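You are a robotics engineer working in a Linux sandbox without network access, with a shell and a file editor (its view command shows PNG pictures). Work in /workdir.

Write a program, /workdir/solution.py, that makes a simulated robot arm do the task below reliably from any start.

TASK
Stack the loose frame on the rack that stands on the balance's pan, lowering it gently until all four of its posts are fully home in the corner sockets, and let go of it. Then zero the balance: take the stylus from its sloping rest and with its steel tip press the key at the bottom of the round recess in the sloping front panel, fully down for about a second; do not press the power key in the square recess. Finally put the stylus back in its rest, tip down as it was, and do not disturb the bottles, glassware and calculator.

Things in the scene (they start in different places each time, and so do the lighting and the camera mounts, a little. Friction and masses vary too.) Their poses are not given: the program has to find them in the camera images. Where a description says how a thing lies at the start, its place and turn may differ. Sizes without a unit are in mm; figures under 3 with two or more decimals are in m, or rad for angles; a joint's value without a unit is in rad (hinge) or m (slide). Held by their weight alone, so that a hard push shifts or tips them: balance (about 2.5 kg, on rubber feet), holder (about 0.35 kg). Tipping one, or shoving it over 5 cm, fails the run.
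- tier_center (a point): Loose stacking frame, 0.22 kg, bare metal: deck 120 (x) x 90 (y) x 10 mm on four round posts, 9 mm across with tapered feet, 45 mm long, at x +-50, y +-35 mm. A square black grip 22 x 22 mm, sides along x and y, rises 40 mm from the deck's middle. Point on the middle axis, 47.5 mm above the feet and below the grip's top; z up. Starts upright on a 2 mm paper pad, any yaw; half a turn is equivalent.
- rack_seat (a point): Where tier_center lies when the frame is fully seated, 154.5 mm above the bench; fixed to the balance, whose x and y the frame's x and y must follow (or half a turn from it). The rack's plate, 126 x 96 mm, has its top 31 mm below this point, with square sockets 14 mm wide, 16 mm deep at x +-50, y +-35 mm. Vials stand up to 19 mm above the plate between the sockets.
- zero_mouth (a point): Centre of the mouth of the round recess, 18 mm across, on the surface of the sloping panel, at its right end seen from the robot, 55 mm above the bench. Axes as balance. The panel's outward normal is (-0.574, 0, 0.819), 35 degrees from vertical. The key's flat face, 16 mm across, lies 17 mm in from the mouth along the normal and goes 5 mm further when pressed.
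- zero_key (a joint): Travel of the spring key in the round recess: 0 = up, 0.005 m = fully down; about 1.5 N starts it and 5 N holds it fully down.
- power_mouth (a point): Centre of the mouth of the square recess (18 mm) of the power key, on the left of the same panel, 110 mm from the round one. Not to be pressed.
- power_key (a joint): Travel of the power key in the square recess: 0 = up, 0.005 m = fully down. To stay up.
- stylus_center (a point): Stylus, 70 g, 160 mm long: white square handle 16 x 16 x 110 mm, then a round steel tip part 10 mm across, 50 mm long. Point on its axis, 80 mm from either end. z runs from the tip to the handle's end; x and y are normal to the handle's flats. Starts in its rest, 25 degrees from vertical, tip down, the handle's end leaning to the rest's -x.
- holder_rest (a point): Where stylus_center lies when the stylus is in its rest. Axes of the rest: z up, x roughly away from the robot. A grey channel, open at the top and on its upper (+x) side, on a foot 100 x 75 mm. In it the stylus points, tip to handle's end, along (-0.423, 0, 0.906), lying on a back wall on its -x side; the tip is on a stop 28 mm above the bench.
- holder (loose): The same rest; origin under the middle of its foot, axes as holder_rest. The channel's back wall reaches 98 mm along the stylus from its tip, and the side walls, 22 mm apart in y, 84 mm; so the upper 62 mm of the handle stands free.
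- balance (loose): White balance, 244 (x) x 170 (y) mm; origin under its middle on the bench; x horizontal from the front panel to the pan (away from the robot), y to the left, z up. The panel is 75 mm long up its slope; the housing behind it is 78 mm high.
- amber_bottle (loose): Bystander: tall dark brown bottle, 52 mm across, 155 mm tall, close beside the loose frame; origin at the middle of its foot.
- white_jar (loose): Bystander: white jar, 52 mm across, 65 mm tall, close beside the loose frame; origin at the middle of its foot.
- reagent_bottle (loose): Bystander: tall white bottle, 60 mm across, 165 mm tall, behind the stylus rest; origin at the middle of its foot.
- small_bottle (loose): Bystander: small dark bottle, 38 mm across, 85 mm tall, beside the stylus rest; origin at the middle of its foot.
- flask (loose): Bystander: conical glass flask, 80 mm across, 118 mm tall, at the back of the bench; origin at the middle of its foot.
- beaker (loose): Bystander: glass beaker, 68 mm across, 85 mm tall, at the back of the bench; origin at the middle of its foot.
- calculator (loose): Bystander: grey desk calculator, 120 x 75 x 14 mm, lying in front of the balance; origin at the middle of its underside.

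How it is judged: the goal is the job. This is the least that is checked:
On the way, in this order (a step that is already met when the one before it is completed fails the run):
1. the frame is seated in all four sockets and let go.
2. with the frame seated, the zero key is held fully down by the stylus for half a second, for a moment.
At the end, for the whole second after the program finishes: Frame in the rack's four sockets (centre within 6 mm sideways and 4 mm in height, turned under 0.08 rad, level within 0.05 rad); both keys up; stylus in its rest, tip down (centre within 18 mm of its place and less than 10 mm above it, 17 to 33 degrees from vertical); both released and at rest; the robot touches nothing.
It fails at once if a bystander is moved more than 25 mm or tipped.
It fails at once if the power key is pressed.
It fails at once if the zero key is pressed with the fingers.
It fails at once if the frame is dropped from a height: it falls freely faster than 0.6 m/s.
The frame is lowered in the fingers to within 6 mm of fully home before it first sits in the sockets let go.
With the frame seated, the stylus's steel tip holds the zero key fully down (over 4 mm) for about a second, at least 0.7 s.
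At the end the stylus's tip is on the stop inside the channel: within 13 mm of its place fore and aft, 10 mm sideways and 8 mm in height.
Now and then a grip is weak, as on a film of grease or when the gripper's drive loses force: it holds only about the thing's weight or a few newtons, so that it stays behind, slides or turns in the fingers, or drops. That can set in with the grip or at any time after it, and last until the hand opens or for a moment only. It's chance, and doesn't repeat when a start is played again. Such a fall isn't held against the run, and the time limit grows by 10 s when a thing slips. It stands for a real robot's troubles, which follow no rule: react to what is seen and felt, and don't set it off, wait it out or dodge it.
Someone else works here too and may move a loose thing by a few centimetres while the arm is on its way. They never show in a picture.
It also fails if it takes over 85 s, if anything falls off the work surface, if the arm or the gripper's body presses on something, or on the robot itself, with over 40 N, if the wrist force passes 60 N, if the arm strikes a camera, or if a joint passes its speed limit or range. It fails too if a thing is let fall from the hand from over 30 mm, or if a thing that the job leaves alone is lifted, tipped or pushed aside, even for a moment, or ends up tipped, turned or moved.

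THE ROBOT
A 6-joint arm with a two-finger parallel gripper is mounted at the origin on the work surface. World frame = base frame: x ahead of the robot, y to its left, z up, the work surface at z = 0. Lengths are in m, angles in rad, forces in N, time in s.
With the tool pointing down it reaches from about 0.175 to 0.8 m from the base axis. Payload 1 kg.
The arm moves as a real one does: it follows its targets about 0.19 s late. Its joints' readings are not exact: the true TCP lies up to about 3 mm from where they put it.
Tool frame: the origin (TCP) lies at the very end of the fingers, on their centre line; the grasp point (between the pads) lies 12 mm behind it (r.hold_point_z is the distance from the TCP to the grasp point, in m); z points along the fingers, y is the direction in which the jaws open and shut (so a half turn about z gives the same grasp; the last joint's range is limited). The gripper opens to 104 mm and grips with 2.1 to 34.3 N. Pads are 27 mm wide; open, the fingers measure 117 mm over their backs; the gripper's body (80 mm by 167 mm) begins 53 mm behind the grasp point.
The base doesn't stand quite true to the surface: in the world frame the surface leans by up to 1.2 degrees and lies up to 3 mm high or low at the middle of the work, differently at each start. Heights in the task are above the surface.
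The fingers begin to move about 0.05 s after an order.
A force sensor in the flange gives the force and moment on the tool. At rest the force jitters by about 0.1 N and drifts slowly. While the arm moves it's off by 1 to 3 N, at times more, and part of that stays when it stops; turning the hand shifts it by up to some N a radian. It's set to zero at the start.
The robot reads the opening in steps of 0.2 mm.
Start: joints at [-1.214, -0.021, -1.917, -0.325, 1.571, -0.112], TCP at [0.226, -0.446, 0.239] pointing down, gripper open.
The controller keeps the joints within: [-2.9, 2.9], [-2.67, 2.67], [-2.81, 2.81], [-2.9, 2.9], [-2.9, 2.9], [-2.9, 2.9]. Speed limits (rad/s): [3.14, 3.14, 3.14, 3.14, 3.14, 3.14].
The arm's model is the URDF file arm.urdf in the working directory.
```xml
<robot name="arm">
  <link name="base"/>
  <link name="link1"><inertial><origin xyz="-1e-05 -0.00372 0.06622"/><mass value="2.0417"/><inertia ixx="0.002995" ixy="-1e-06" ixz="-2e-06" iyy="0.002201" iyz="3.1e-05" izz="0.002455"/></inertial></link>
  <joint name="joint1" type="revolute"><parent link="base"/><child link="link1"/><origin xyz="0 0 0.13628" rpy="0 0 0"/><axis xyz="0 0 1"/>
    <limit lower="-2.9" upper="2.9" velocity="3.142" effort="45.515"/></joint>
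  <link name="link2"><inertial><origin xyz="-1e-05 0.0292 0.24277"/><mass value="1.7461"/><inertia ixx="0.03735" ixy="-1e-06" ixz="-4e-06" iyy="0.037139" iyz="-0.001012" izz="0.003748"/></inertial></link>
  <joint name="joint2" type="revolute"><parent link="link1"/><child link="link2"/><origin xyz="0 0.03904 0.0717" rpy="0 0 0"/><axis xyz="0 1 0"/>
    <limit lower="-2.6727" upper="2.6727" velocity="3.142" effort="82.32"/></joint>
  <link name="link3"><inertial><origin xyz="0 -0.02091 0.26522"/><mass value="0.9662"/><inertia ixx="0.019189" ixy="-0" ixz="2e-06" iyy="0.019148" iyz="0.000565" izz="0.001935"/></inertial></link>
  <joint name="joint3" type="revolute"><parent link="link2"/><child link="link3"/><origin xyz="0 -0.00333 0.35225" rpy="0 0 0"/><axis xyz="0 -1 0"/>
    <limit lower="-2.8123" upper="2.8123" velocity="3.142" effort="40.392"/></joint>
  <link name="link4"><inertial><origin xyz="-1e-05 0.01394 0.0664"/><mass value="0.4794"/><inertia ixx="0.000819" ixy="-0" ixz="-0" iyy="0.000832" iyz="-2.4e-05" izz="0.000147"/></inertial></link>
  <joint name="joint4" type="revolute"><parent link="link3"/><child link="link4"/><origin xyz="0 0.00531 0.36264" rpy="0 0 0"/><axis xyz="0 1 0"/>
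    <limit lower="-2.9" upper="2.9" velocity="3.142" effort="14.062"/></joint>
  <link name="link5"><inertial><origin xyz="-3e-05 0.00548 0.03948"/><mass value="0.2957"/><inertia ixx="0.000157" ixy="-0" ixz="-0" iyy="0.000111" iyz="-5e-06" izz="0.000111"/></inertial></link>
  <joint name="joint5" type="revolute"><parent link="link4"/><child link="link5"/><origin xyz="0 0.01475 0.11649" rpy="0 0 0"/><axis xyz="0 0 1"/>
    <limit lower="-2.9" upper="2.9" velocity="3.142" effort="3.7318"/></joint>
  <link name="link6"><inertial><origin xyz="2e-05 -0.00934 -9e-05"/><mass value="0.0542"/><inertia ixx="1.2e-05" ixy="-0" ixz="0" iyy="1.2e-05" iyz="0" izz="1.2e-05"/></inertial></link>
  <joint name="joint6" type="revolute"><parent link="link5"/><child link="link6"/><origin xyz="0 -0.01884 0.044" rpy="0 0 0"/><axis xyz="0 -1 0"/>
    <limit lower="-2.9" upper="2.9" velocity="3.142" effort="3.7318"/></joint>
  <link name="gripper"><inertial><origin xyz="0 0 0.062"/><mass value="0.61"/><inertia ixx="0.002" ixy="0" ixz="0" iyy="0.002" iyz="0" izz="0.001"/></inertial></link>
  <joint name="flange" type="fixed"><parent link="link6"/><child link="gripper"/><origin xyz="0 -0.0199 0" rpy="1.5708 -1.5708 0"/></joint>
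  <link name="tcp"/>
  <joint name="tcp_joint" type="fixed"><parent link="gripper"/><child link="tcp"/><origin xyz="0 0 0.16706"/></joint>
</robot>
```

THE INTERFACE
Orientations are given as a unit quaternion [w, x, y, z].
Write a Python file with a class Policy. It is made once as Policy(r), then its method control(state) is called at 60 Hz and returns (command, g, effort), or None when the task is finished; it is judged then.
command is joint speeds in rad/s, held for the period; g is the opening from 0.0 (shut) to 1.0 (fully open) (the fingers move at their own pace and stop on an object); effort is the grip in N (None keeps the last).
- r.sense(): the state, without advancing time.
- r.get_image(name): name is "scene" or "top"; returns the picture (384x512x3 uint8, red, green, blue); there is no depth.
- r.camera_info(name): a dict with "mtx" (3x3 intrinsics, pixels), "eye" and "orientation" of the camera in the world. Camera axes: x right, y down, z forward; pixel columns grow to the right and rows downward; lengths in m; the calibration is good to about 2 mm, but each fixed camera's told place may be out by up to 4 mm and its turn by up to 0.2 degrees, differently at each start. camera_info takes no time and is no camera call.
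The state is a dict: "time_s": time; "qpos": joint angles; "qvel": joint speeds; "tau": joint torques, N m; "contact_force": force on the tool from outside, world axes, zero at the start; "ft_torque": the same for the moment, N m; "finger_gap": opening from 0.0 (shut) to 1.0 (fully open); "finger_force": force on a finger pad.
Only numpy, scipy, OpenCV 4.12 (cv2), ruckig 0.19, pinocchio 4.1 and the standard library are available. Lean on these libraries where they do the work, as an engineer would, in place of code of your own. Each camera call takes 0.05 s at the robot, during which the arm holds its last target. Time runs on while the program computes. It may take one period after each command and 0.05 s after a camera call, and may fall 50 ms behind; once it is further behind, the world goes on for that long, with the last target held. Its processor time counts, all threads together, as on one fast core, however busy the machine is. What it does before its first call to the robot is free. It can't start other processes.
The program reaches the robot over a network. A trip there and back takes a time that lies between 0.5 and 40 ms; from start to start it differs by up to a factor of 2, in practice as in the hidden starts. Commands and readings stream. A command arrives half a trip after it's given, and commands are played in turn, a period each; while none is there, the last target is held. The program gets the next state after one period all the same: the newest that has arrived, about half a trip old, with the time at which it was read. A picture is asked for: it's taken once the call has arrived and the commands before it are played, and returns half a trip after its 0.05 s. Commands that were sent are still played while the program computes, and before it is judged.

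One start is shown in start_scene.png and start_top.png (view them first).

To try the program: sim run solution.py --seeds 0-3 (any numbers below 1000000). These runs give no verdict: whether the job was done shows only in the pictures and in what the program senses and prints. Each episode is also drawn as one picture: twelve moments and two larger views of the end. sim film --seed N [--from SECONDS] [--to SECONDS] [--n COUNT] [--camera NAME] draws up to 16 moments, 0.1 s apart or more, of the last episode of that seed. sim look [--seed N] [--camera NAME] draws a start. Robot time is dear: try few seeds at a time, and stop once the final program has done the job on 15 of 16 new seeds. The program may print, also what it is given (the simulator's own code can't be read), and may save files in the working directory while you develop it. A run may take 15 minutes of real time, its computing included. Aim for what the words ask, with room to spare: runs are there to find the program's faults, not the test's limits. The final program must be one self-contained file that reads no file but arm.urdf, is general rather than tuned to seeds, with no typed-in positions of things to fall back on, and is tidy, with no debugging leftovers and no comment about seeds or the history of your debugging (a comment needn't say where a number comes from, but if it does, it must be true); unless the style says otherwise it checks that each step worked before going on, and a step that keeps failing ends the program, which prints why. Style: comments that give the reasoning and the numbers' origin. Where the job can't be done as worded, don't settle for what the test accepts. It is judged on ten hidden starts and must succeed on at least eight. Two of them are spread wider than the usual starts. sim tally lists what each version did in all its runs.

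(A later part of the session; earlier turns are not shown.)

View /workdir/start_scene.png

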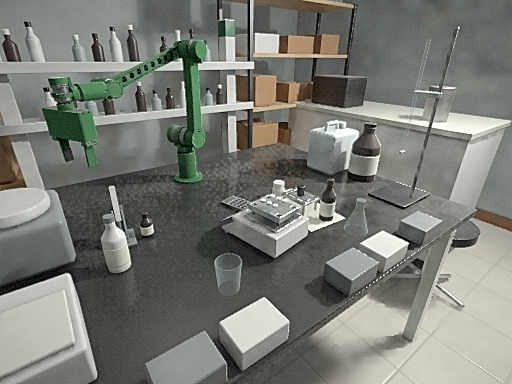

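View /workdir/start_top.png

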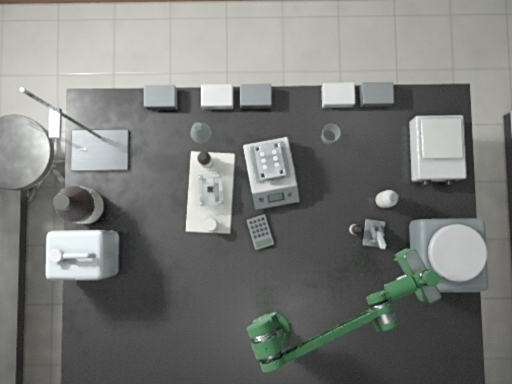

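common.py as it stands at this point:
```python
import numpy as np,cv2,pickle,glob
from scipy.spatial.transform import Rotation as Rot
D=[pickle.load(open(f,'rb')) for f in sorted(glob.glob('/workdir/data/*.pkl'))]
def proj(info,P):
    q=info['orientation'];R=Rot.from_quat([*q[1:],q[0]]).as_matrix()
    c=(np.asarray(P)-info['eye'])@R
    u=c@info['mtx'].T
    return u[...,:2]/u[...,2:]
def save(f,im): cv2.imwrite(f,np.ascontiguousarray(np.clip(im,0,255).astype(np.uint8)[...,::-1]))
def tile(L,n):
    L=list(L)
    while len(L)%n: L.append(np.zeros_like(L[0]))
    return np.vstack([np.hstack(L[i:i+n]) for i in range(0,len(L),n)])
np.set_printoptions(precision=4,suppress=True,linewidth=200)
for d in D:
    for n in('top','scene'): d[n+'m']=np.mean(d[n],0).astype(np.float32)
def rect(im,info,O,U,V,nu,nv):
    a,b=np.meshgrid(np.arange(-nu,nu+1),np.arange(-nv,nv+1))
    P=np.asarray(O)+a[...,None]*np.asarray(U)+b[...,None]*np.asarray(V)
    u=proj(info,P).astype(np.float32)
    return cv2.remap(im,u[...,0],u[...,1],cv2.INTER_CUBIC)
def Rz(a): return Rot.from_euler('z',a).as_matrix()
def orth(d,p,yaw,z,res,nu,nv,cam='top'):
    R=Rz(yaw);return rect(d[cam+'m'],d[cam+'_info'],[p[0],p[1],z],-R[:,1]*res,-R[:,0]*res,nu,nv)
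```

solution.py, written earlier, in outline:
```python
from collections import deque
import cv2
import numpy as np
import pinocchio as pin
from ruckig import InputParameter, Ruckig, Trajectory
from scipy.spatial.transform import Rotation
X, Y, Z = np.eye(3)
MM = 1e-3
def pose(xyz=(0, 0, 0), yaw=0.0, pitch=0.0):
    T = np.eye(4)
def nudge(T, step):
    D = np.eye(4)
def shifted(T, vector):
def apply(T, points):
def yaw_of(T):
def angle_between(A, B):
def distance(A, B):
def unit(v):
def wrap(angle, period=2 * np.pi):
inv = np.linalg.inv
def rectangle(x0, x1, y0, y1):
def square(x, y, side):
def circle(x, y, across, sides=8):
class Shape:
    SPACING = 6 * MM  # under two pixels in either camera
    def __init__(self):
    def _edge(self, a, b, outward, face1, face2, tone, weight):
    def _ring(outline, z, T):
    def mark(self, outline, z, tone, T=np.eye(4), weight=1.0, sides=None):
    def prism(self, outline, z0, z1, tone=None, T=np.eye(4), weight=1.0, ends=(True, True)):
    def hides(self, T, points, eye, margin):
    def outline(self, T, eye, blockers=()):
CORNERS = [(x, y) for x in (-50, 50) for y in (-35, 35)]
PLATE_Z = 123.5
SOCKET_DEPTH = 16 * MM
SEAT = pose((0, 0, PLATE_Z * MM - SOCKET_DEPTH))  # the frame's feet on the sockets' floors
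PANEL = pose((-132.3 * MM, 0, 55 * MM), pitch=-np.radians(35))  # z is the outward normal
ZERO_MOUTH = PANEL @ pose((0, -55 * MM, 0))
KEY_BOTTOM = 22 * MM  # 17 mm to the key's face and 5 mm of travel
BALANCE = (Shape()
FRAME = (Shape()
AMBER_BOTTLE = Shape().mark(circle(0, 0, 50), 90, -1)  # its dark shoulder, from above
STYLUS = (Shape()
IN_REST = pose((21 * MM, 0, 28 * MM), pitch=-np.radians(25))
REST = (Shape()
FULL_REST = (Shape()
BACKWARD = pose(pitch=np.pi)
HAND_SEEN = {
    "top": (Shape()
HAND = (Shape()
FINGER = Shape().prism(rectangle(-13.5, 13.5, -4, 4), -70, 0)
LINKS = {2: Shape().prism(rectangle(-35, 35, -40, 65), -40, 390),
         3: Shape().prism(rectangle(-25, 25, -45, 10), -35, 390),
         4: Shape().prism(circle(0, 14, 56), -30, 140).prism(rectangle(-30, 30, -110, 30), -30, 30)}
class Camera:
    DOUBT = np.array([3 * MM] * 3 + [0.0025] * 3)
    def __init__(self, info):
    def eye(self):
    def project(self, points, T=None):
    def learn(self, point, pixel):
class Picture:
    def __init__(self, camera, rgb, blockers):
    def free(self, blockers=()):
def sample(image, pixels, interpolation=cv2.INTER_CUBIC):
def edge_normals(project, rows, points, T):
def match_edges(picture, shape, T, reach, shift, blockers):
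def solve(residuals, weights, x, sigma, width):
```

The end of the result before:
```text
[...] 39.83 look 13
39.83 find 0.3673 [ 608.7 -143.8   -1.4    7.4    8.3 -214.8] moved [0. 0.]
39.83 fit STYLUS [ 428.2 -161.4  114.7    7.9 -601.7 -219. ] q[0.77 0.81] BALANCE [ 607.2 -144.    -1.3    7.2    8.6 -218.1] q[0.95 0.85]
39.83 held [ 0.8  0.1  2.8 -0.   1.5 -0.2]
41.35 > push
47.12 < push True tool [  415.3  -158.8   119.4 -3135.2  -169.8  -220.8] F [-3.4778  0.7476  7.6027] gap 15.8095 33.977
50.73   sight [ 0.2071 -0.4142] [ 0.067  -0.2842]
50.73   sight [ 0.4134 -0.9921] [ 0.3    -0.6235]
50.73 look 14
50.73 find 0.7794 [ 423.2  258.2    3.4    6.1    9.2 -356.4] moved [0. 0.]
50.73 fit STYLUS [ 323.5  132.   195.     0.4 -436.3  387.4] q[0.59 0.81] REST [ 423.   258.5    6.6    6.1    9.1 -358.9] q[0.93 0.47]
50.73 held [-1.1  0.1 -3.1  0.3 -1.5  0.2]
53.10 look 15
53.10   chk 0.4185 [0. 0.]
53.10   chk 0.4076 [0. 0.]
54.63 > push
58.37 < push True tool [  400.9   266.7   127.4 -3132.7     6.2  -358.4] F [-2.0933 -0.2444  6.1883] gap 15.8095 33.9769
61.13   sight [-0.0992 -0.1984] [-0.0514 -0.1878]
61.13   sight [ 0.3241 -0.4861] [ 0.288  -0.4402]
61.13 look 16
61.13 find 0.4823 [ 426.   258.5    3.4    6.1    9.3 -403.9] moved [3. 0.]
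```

View /workdir/pics/film_28_0.png

```bash
cd /workdir; cat > lk.py <<'E'
import sys,glob,os,pickle
from solution import *
from common import save,tile
np.set_printoptions(precision=2,suppress=True,linewidth=200)
def load(tag):
    return pickle.load(open(sorted(glob.glob('logs/*%s*.pkl'%tag),key=os.path.getmtime)[-1],'rb'))
A=Arm()
def pics(L,k):
    l=L['looks'][k];A.update(l['st']);a,b=A.bodies();P=[]
    for n,T in zip(('top','scene'),l['T']):
        c=Camera(L['info'][n]);c.T=T;P.append(Picture(c,l['im'][n],a+b))
    return P
def draw(p,rgb,items,centre,w,size=480):
    c=p.camera.project(np.asarray(centre)).round();s=size/(2*w+1)
    im=cv2.resize(cv2.getRectSubPix(rgb.astype(np.float32),(2*w+1,2*w+1),tuple(c)),(size,size),interpolation=cv2.INTER_CUBIC)
    for sh,T in items:
        rows,pts=sh.outline(T,p.camera.eye,p.blockers)
        for u in (p.camera.project(pts)-c+w+.5)*s-.5: cv2.circle(im,tuple((u*16).round().astype(int).tolist()),12,(255,0,0),-1,8,4)
    return im
def trace(L,t0,t1,step=4):
    for st,q,z,o in L['ticks'][::step]:
        if t0<=st['time_s']<=t1:
            T=A.forward(st['qpos']);print('%.2f'%st['time_s'],T[:3,3]*1e3,(A.forward(q)-T)[:3,3]*1e3,st['contact_force']-z,st['ft_torque'],'%.1f %.1f'%(st['finger_gap']*104,st['finger_force']))
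if __name__=='__main__':
    L=load(sys.argv[1])
    if sys.argv[2]=='t': trace(L,*map(float,sys.argv[3:5]),*map(int,sys.argv[5:]))
    else:
        out=[]
        for k in map(int,sys.argv[2:]):
            P=pics(L,k);it=[(globals()[n],T) for f in L['fits'] if f[0]==k for n,T in zip(f[1],f[2])]
            for p,n in zip(P,('top','scene')): out.append(draw(p,L['looks'][k]['im'][n],it,A.tool[:3,3]+[.04,0,-.06],50))
        save('a.png',tile(out,4))
E
python3 lk.py '' 8 9 10 12 13 14 15 16;  python3 lk.py '' t 27.2 29.3;echo; python3 lk.py '' t 42.9 47.4;echo; python3 lk.py '' t 57.4 58.8
```

View /workdir/a.png

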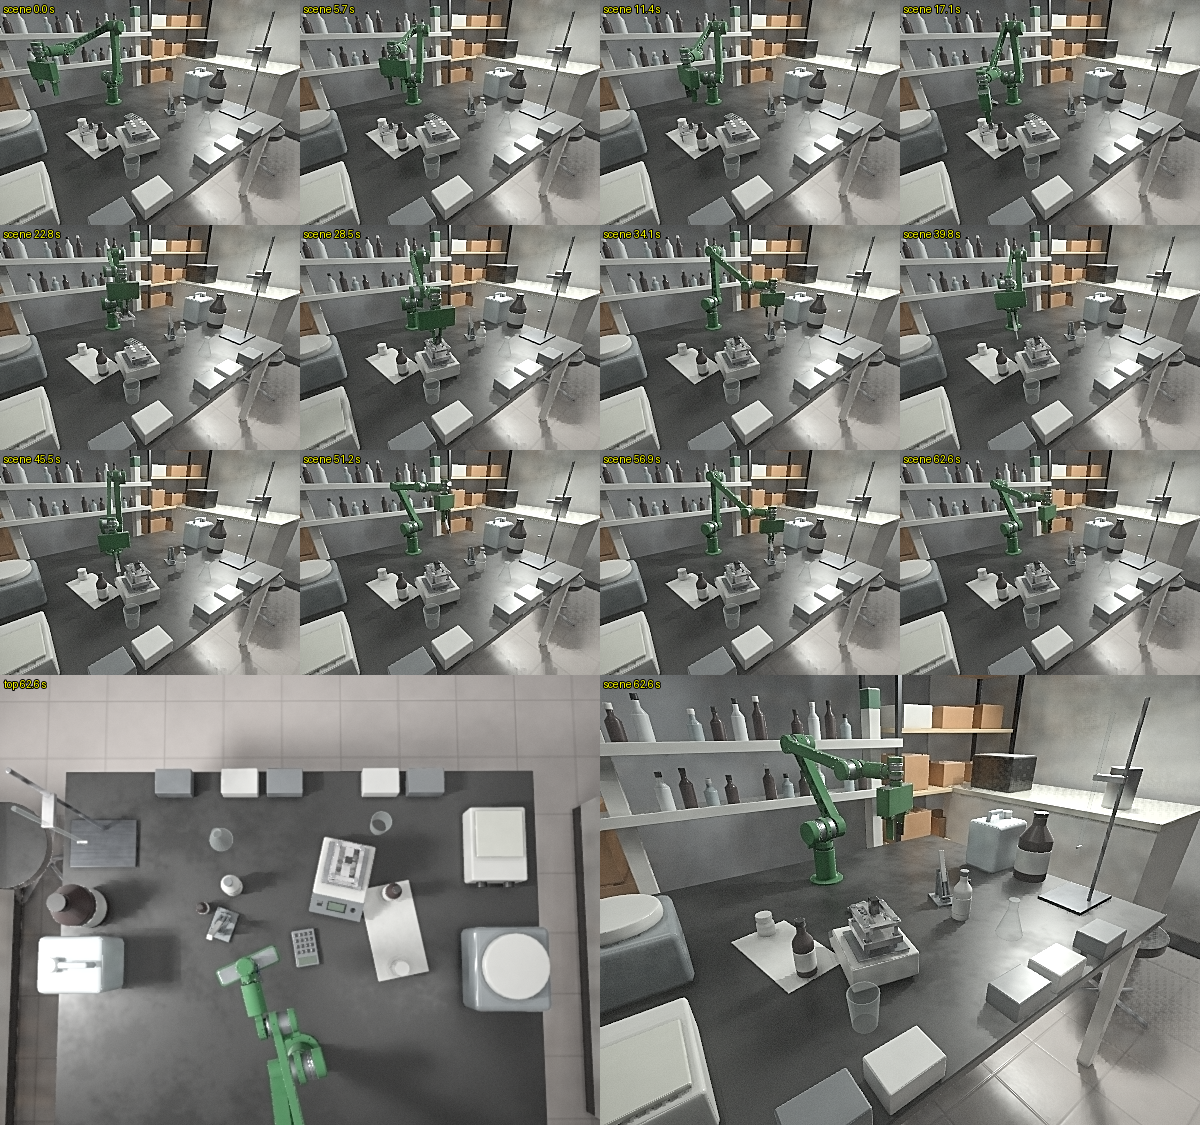

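```text
27.24 [ 611.95 -145.78  179.97] [ 0.09 -0.1  -1.46] [-0.05  0.48  0.12] [-0.05  0.26  0.08] 21.9 34.0
27.31 [ 611.95 -145.77  179.44] [ 0.09 -0.1  -1.46] [ 0.17  0.04 -0.34] [-0.06  0.27  0.07] 21.9 34.0
27.38 [ 611.94 -145.78  178.92] [ 0.09 -0.09 -1.48] [ 0.04  0.2  -0.13] [-0.06  0.26  0.05] 21.9 34.0
27.44 [ 611.95 -145.77  178.4 ] [ 0.08 -0.09 -1.49] [-0.17  0.32  0.16] [-0.06  0.27  0.06] 21.9 34.0
27.51 [ 611.94 -145.75  177.87] [ 0.09 -0.1  -1.46] [0.61 0.7  0.56] [-0.05  0.27  0.06] 21.9 34.0
27.57 [ 611.93 -145.76  177.34] [ 0.09 -0.09 -1.44] [-0.    0.44  0.21] [-0.05  0.27  0.07] 21.9 34.0
27.64 [ 611.93 -145.76  176.82] [ 0.09 -0.09 -1.42] [-0.26  0.24  0.11] [-0.04  0.28  0.06] 21.9 34.0
27.71 [ 611.93 -145.75  176.31] [ 0.09 -0.1  -1.43] [-0.4   0.33  0.5 ] [-0.05  0.27  0.06] 21.9 34.0
27.77 [ 611.93 -145.75  175.81] [ 0.09 -0.09 -1.45] [-0.21  0.15  0.  ] [-0.06  0.29  0.06] 21.9 34.0
27.84 [ 611.93 -145.73  175.29] [ 0.09 -0.1  -1.45] [-0.35  0.07  0.12] [-0.03  0.27  0.07] 21.9 34.0
27.91 [ 611.93 -145.73  174.78] [ 0.08 -0.1  -1.45] [ 0.12 -0.23  0.05] [-0.04  0.26  0.07] 21.9 34.0
27.98 [ 611.92 -145.72  174.26] [ 0.08 -0.11 -1.45] [-0.56  0.25 -0.18] [-0.05  0.28  0.07] 21.9 34.0
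28.04 [ 611.92 -145.72  173.74] [ 0.08 -0.1  -1.46] [-0.02  0.01  0.5 ] [-0.06  0.27  0.06] 21.9 34.0
28.11 [ 612.03 -145.73  173.39] [-0.03 -0.09 -1.57] [-0.27  0.11  0.53] [-0.03  0.25  0.07] 21.9 34.0
28.18 [ 612.26 -145.79  173.31] [-0.26 -0.03 -1.93] [-0.35  0.13  1.33] [-0.02  0.27  0.09] 21.9 34.0
28.24 [ 612.45 -145.82  173.21] [-0.46  0.01 -2.16] [-0.7   0.06  1.8 ] [-0.    0.27  0.07] 21.9 34.0
28.31 [ 612.63 -145.84  173.12] [-0.64  0.03 -2.32] [-0.77  0.11  2.58] [0.03 0.26 0.08] 21.9 34.0
28.38 [ 612.77 -145.87  173.02] [-0.78  0.07 -2.34] [-0.45  0.07  3.63] [0.04 0.23 0.08] 21.9 34.0
28.44 [ 612.89 -145.9   172.94] [-0.91  0.09 -2.27] [-0.96  0.08  4.2 ] [0.06 0.24 0.08] 21.9 34.0
28.51 [ 612.96 -145.9   172.87] [-1.    0.09 -2.18] [-1.1   0.1   4.81] [0.08 0.22 0.09] 21.9 34.0
28.57 [ 612.98 -145.91  172.79] [-1.03  0.11 -2.07] [-0.34  0.11  5.68] [0.08 0.22 0.09] 21.9 34.0
28.64 [ 613.01 -145.91  172.76] [-1.07  0.1  -1.97] [-1.29  0.02  6.06] [0.08 0.2  0.09] 21.9 34.0
28.71 [ 613.01 -145.93  172.75] [-1.07  0.13 -1.96] [-1.07  0.06  6.28] [0.1  0.21 0.08] 21.9 34.0
28.77 [ 611.55 -146.52  170.74] [0.39 0.72 0.05] [-0.78  0.32  2.51] [-0.06  0.29  0.07] 29.9 0.0
28.84 [ 611.07 -145.94  169.33] [0.87 0.14 1.45] [-0.17  0.2   2.38] [-0.06  0.27  0.06] 46.3 0.0
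28.91 [ 611.12 -145.73  169.2 ] [ 0.82 -0.07  1.59] [-0.26  0.15  2.88] [-0.06  0.27  0.08] 56.6 0.0
28.98 [ 611.16 -145.6   169.16] [ 0.79 -0.21  2.59] [0.15 0.57 2.76] [-0.05  0.27  0.08] 59.2 0.0
29.04 [ 611.13 -145.61  169.16] [ 0.84 -0.24  7.04] [-0.1   0.12  2.76] [-0.06  0.28  0.06] 59.8 0.0
29.11 [ 610.69 -145.43  168.79] [ 1.35 -0.5  16.3 ] [ 0.1  -0.02  3.29] [-0.08  0.27  0.07] 60.0 0.0
29.18 [ 609.78 -145.12  169.47] [ 2.35 -0.91 28.7 ] [ 0.31 -0.54  1.72] [-0.07  0.28  0.06] 60.0 0.0
29.24 [ 610.07 -145.17  175.4 ] [ 2.16 -0.99 37.89] [-0.3  -0.93  1.04] [-0.06  0.28  0.07] 60.0 0.0

42.92 [ 409.84 -157.54  128.09] [ 1.43 -0.37 -1.84] [-0.17 -0.19  0.29] [-0.03  0.4   0.05] 15.8 34.0
42.98 [ 410.28 -157.64  127.45] [ 1.41 -0.36 -1.83] [0.2  0.08 0.56] [-0.01  0.4   0.04] 15.8 34.0
43.05 [ 410.71 -157.72  126.8 ] [ 1.4  -0.37 -1.8 ] [0.16 0.26 0.27] [-0.04  0.4   0.05] 15.8 34.0
43.12 [ 411.13 -157.82  126.16] [ 1.39 -0.36 -1.78] [-0.36 -0.13  0.63] [-0.04  0.39  0.03] 15.8 34.0
43.18 [ 411.56 -157.9   125.54] [ 1.38 -0.36 -1.78] [-0.19  0.21  0.41] [-0.04  0.39  0.05] 15.8 34.0
43.25 [ 411.98 -157.99  124.92] [ 1.38 -0.36 -1.79] [-0.13 -0.16  0.39] [-0.04  0.4   0.04] 15.8 34.0
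43.32 [ 412.4  -158.08  124.29] [ 1.38 -0.36 -1.78] [-0.22 -0.04  0.62] [-0.03  0.39  0.04] 15.8 34.0
43.38 [ 412.82 -158.21  123.71] [ 1.35 -0.32 -1.79] [-1.18  0.96  1.08] [0.05 0.56 0.07] 15.8 34.0
43.45 [ 413.25 -158.3   123.17] [ 1.28 -0.3  -1.77] [-1.42  0.8   1.52] [0.08 0.62 0.07] 15.8 34.0
43.52 [ 413.65 -158.39  122.6 ] [ 1.19 -0.28 -1.67] [-1.78  0.69  1.94] [0.1  0.66 0.07] 15.8 34.0
43.58 [ 414.04 -158.47  122.06] [ 1.09 -0.26 -1.55] [-2.16  0.59  2.27] [0.11 0.73 0.08] 15.8 34.0
43.65 [ 414.4  -158.55  121.56] [ 0.99 -0.23 -1.43] [-2.51  1.    2.67] [0.15 0.77 0.08] 15.8 34.0
43.72 [ 414.72 -158.62  121.1 ] [ 0.89 -0.21 -1.3 ] [-3.1   0.6   2.93] [0.17 0.8  0.08] 15.8 34.0
43.78 [ 415.   -158.68  120.67] [ 0.79 -0.18 -1.16] [-3.31  1.14  3.76] [0.17 0.83 0.11] 15.8 34.0
43.85 [ 415.27 -158.74  120.3 ] [ 0.7  -0.16 -1.05] [-3.15  1.14  3.49] [0.18 0.85 0.09] 15.8 34.0
43.92 [ 415.5  -158.79  119.96] [ 0.63 -0.15 -0.96] [-3.15  1.06  3.57] [0.19 0.89 0.08] 15.8 34.0
43.98 [ 415.71 -158.85  119.69] [ 0.57 -0.11 -0.91] [-4.45  1.35  5.57] [0.31 1.11 0.12] 15.8 34.0
44.05 [ 415.92 -158.98  119.69] [ 0.32  0.03 -0.9 ] [-7.79  2.38  8.93] [0.57 1.63 0.15] 15.8 34.0
44.12 [ 416.04 -159.04  119.69] [ 0.06  0.16 -0.82] [-9.43  3.25 10.71] [0.7  1.94 0.18] 15.8 34.0
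44.18 [ 416.08 -159.04  119.68] [-0.15  0.27 -0.7 ] [-10.     3.56  10.94] [0.75 2.03 0.18] 15.8 34.0
44.25 [ 416.08 -159.04  119.69] [-0.35  0.38 -0.59] [-9.86  3.57 11.06] [0.76 2.05 0.19] 15.8 34.0
44.32 [ 416.08 -159.04  119.68] [-0.55  0.49 -0.49] [-10.12   3.49  10.95] [0.76 2.06 0.2 ] 15.8 34.0
44.38 [ 416.09 -159.04  119.69] [-0.76  0.6  -0.39] [-9.92  3.38 10.66] [0.75 2.04 0.2 ] 15.8 34.0
44.45 [ 416.08 -159.02  119.72] [-0.94  0.69 -0.32] [-9.78  3.51  9.84] [0.73 1.99 0.19] 15.8 34.0
44.52 [ 416.05 -158.99  119.77] [-1.08  0.76 -0.31] [-8.15  3.17  8.57] [0.63 1.83 0.18] 15.8 34.0
44.58 [ 416.09 -159.06  119.93] [-1.24  0.9  -0.46] [-5.95  1.73  6.13] [0.38 1.41 0.12] 15.8 34.0
44.65 [ 416.04 -159.02  119.94] [-1.23  0.89 -0.5 ] [-5.12  1.03  4.96] [0.3  1.27 0.09] 15.8 34.0
44.72 [ 415.98 -158.99  119.94] [-1.18  0.87 -0.55] [-4.2   1.25  4.19] [0.24 1.13 0.1 ] 15.8 34.0
44.78 [ 415.84 -158.92  119.89] [-0.96  0.79 -0.69] [-3.47  1.17  3.64] [0.14 0.93 0.07] 15.8 34.0
44.85 [ 415.72 -158.9   119.91] [-0.68  0.73 -0.95] [-3.01  1.16  4.02] [0.12 0.85 0.07] 15.8 34.0
44.92 [ 415.63 -158.85  119.86] [-0.41  0.65 -1.16] [-2.79  0.87  3.98] [0.07 0.75 0.06] 15.8 34.0
44.98 [ 415.57 -158.87  119.81] [-0.17  0.63 -1.37] [-2.39  0.66  3.88] [0.07 0.68 0.07] 15.8 34.0
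45.05 [ 415.55 -158.87  119.79] [ 0.02  0.6  -1.62] [-2.34  0.34  4.1 ] [0.07 0.69 0.06] 15.8 34.0
45.12 [ 415.57 -158.83  119.75] [ 0.17  0.52 -1.84] [-2.47  0.42  4.16] [0.04 0.71 0.06] 15.8 34.0
45.18 [ 415.67 -158.93  119.62] [ 0.2   0.59 -1.89] [-4.47  1.23  6.8 ] [0.23 1.02 0.1 ] 15.8 34.0
45.25 [ 415.81 -158.99  119.57] [ 0.02  0.66 -1.79] [-7.13  2.33  9.66] [0.42 1.44 0.13] 15.8 34.0
45.32 [ 415.89 -159.03  119.56] [-0.16  0.74 -1.67] [-8.68  2.95 10.78] [0.51 1.68 0.15] 15.8 34.0
45.38 [ 415.92 -159.05  119.55] [-0.32  0.82 -1.52] [-8.99  2.83 11.51] [0.55 1.76 0.15] 15.8 34.0
45.45 [ 415.91 -159.04  119.55] [-0.46  0.87 -1.37] [-8.99  2.75 11.36] [0.55 1.74 0.15] 15.8 34.0
45.52 [ 415.93 -159.04  119.56] [-0.62  0.93 -1.24] [-9.22  2.82 11.32] [0.56 1.74 0.14] 15.8 34.0
45.58 [ 415.91 -159.03  119.55] [-0.75  0.97 -1.09] [-9.02  2.75 11.56] [0.55 1.72 0.14] 15.8 34.0
45.65 [ 415.85 -159.01  119.54] [-0.82  1.02 -0.93] [-8.38  2.83 10.52] [0.5  1.61 0.16] 15.8 34.0
45.72 [ 415.76 -158.96  119.55] [-0.84  1.01 -0.83] [-6.7   2.56  9.46] [0.38 1.38 0.13] 15.8 34.0
45.78 [ 415.65 -158.91  119.53] [-0.78  0.97 -0.73] [-5.74  1.6   8.13] [0.3  1.15 0.12] 15.8 34.0
45.85 [ 415.57 -158.87  119.54] [-0.72  0.94 -0.7 ] [-4.18  0.98  7.15] [0.19 0.94 0.09] 15.8 34.0
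45.92 [ 415.51 -158.84  119.54] [-0.66  0.9  -0.71] [-3.59  1.18  5.92] [0.13 0.78 0.08] 15.8 34.0
45.98 [ 415.48 -158.83  119.54] [-0.61  0.89 -0.74] [-3.03  0.69  5.72] [0.1  0.68 0.06] 15.8 34.0
46.05 [ 415.42 -158.8   119.51] [-0.52  0.86 -0.75] [-2.67  0.44  5.31] [0.04 0.6  0.06] 15.8 34.0
46.12 [ 415.36 -158.81  119.48] [-0.36  0.85 -0.86] [-2.47  0.2   5.79] [0.04 0.52 0.06] 15.8 34.0
46.18 [ 415.29 -158.82  119.42] [-0.24  0.84 -0.83] [-2.38  0.55  5.66] [0.03 0.53 0.06] 15.8 34.0
46.25 [ 415.27 -158.8   119.4 ] [-0.16  0.82 -0.84] [-2.22  0.7   5.9 ] [0.01 0.48 0.05] 15.8 34.0
46.32 [ 415.27 -158.81  119.41] [-0.09  0.81 -0.86] [-2.34  0.17  5.91] [0.03 0.49 0.05] 15.8 34.0
46.38 [ 415.26 -158.8   119.39] [-0.03  0.78 -0.86] [-2.46  0.22  5.98] [0.02 0.48 0.06] 15.8 34.0
46.45 [ 415.27 -158.81  119.4 ] [ 0.02  0.78 -0.89] [-2.51  0.47  6.24] [0.03 0.5  0.06] 15.8 34.0
46.52 [ 415.27 -158.8   119.4 ] [ 0.08  0.76 -0.91] [-2.44  0.52  5.93] [0.02 0.49 0.07] 15.8 34.0
46.58 [ 415.27 -158.8   119.4 ] [ 0.14  0.75 -0.92] [-2.02  0.27  6.23] [0.03 0.49 0.06] 15.8 34.0
46.65 [ 415.28 -158.8   119.41] [ 0.2   0.73 -0.94] [-2.44  0.37  6.41] [0.02 0.5  0.05] 15.8 34.0
46.72 [ 415.27 -158.79  119.4 ] [ 0.26  0.7  -0.94] [-2.41  0.23  6.24] [0.01 0.48 0.05] 15.8 34.0
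46.78 [ 415.28 -158.79  119.41] [ 0.32  0.68 -0.97] [-2.39  0.8   6.03] [0.02 0.5  0.06] 15.8 34.0
46.85 [ 415.29 -158.77  119.4 ] [ 0.37  0.65 -0.98] [-2.42  0.34  6.03] [0.01 0.49 0.06] 15.8 34.0
46.92 [ 415.29 -158.78  119.39] [ 0.43  0.65 -0.98] [-2.72  0.63  6.54] [0.04 0.52 0.05] 15.8 34.0
46.98 [ 415.3  -158.77  119.37] [ 0.47  0.64 -0.96] [-2.98  0.85  7.12] [0.05 0.57 0.05] 15.8 34.0
47.05 [ 415.31 -158.78  119.36] [ 0.49  0.64 -0.93] [-3.35  0.79  7.17] [0.07 0.62 0.05] 15.8 34.0
47.12 [ 415.33 -158.79  119.36] [ 0.49  0.65 -0.9 ] [-3.44  0.54  7.57] [0.08 0.66 0.07] 15.8 34.0
47.18 [ 415.32 -158.79  119.35] [-0.04  0.76 -0.11] [-3.81  1.23  7.87] [0.07 0.66 0.07] 15.8 34.0
47.25 [ 415.32 -158.78  119.34] [-2.21  1.21  3.13] [-3.91  0.95  7.85] [0.09 0.68 0.05] 15.8 34.0
47.32 [ 414.72 -158.52  119.23] [-4.55  1.57  7.6 ] [-1.5   0.1   3.96] [-0.06  0.51  0.03] 15.8 34.0
47.38 [ 413.45 -157.94  120.49] [-6.24  1.61 10.73] [-0.57  0.27  2.92] [-0.15  0.42  0.02] 15.8 34.0

57.42 [395.54 267.73 136.92] [ 1.17 -0.35 -2.28] [-0.38  0.06  0.4 ] [-0.01  0.26  0.04] 15.8 34.0
57.48 [395.87 267.6  136.14] [ 1.19 -0.35 -2.33] [-0.01 -0.27  0.19] [-0.02  0.25  0.06] 15.8 34.0
57.55 [396.22 267.49 135.34] [ 1.19 -0.36 -2.32] [-0.13 -0.3   0.38] [-0.02  0.25  0.04] 15.8 34.0
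57.62 [396.57 267.36 134.54] [ 1.16 -0.34 -2.29] [-0.39 -0.27 -0.55] [-0.02  0.25  0.06] 15.8 34.0
57.68 [396.89 267.24 133.73] [ 1.19 -0.36 -2.31] [-0.67 -0.39 -0.2 ] [-0.04  0.27  0.06] 15.8 34.0
57.75 [397.24 267.12 132.95] [ 1.18 -0.35 -2.3 ] [-0.12 -0.03  0.16] [-0.03  0.25  0.05] 15.8 34.0
57.82 [397.58 266.99 132.14] [ 1.17 -0.34 -2.27] [-0.02 -0.38  0.36] [-0.03  0.25  0.06] 15.8 34.0
57.88 [397.92 266.86 131.35] [ 1.17 -0.34 -2.27] [-0.18 -0.48 -0.08] [-0.03  0.25  0.06] 15.8 34.0
57.95 [398.26 266.75 130.57] [ 1.2  -0.36 -2.34] [-0.08 -0.35  0.08] [-0.04  0.26  0.05] 15.8 34.0
58.02 [398.6  266.62 129.77] [ 1.21 -0.36 -2.39] [-0.33  0.28  0.21] [-0.    0.25  0.05] 15.8 34.0
58.08 [398.95 266.51 128.95] [ 1.21 -0.37 -2.37] [-0.26  0.18  0.09] [-0.02  0.25  0.06] 15.8 34.0
58.15 [399.3  266.37 128.12] [ 1.19 -0.35 -2.31] [-0.64  0.07  0.47] [-0.01  0.26  0.06] 15.8 34.0
58.22 [399.8  266.56 127.72] [ 0.87 -0.61 -2.33] [-1.39  0.02  2.71] [-0.03  0.44  0.04] 15.8 34.0
58.28 [400.43 266.63 127.53] [ 0.18 -0.66 -2.01] [-2.61  0.03  4.56] [-0.08  0.49  0.03] 15.8 34.0
58.35 [400.86 266.71 127.42] [-0.36 -0.72 -1.64] [-2.02 -0.24  6.25] [-0.11  0.51  0.03] 15.8 34.0
58.42 [401.04 266.75 127.35] [-0.54 -0.75 -1.58] [-2.14  0.06  6.67] [-0.1   0.52  0.02] 15.8 34.0
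58.48 [400.64 265.46 125.88] [-0.14  0.54 -0.11] [-0.25 -0.51  0.56] [-0.03  0.25  0.06] 23.8 0.0
58.55 [400.77 265.15 125.52] [-0.27  0.85  0.25] [-0.64  0.11  1.18] [-0.03  0.23  0.05] 40.2 0.0
58.62 [400.64 265.35 125.4 ] [-0.13  0.64  0.38] [-0.48  0.01  0.65] [-0.    0.24  0.05] 54.7 0.0
58.68 [400.59 265.43 125.35] [-0.09  0.57  0.92] [-0.36  0.09  0.6 ] [-0.    0.24  0.06] 58.7 0.0
58.75 [400.54 265.51 125.34] [-0.04  0.48  4.32] [-0.18  0.15  0.65] [-0.02  0.24  0.06] 59.6 0.0
```

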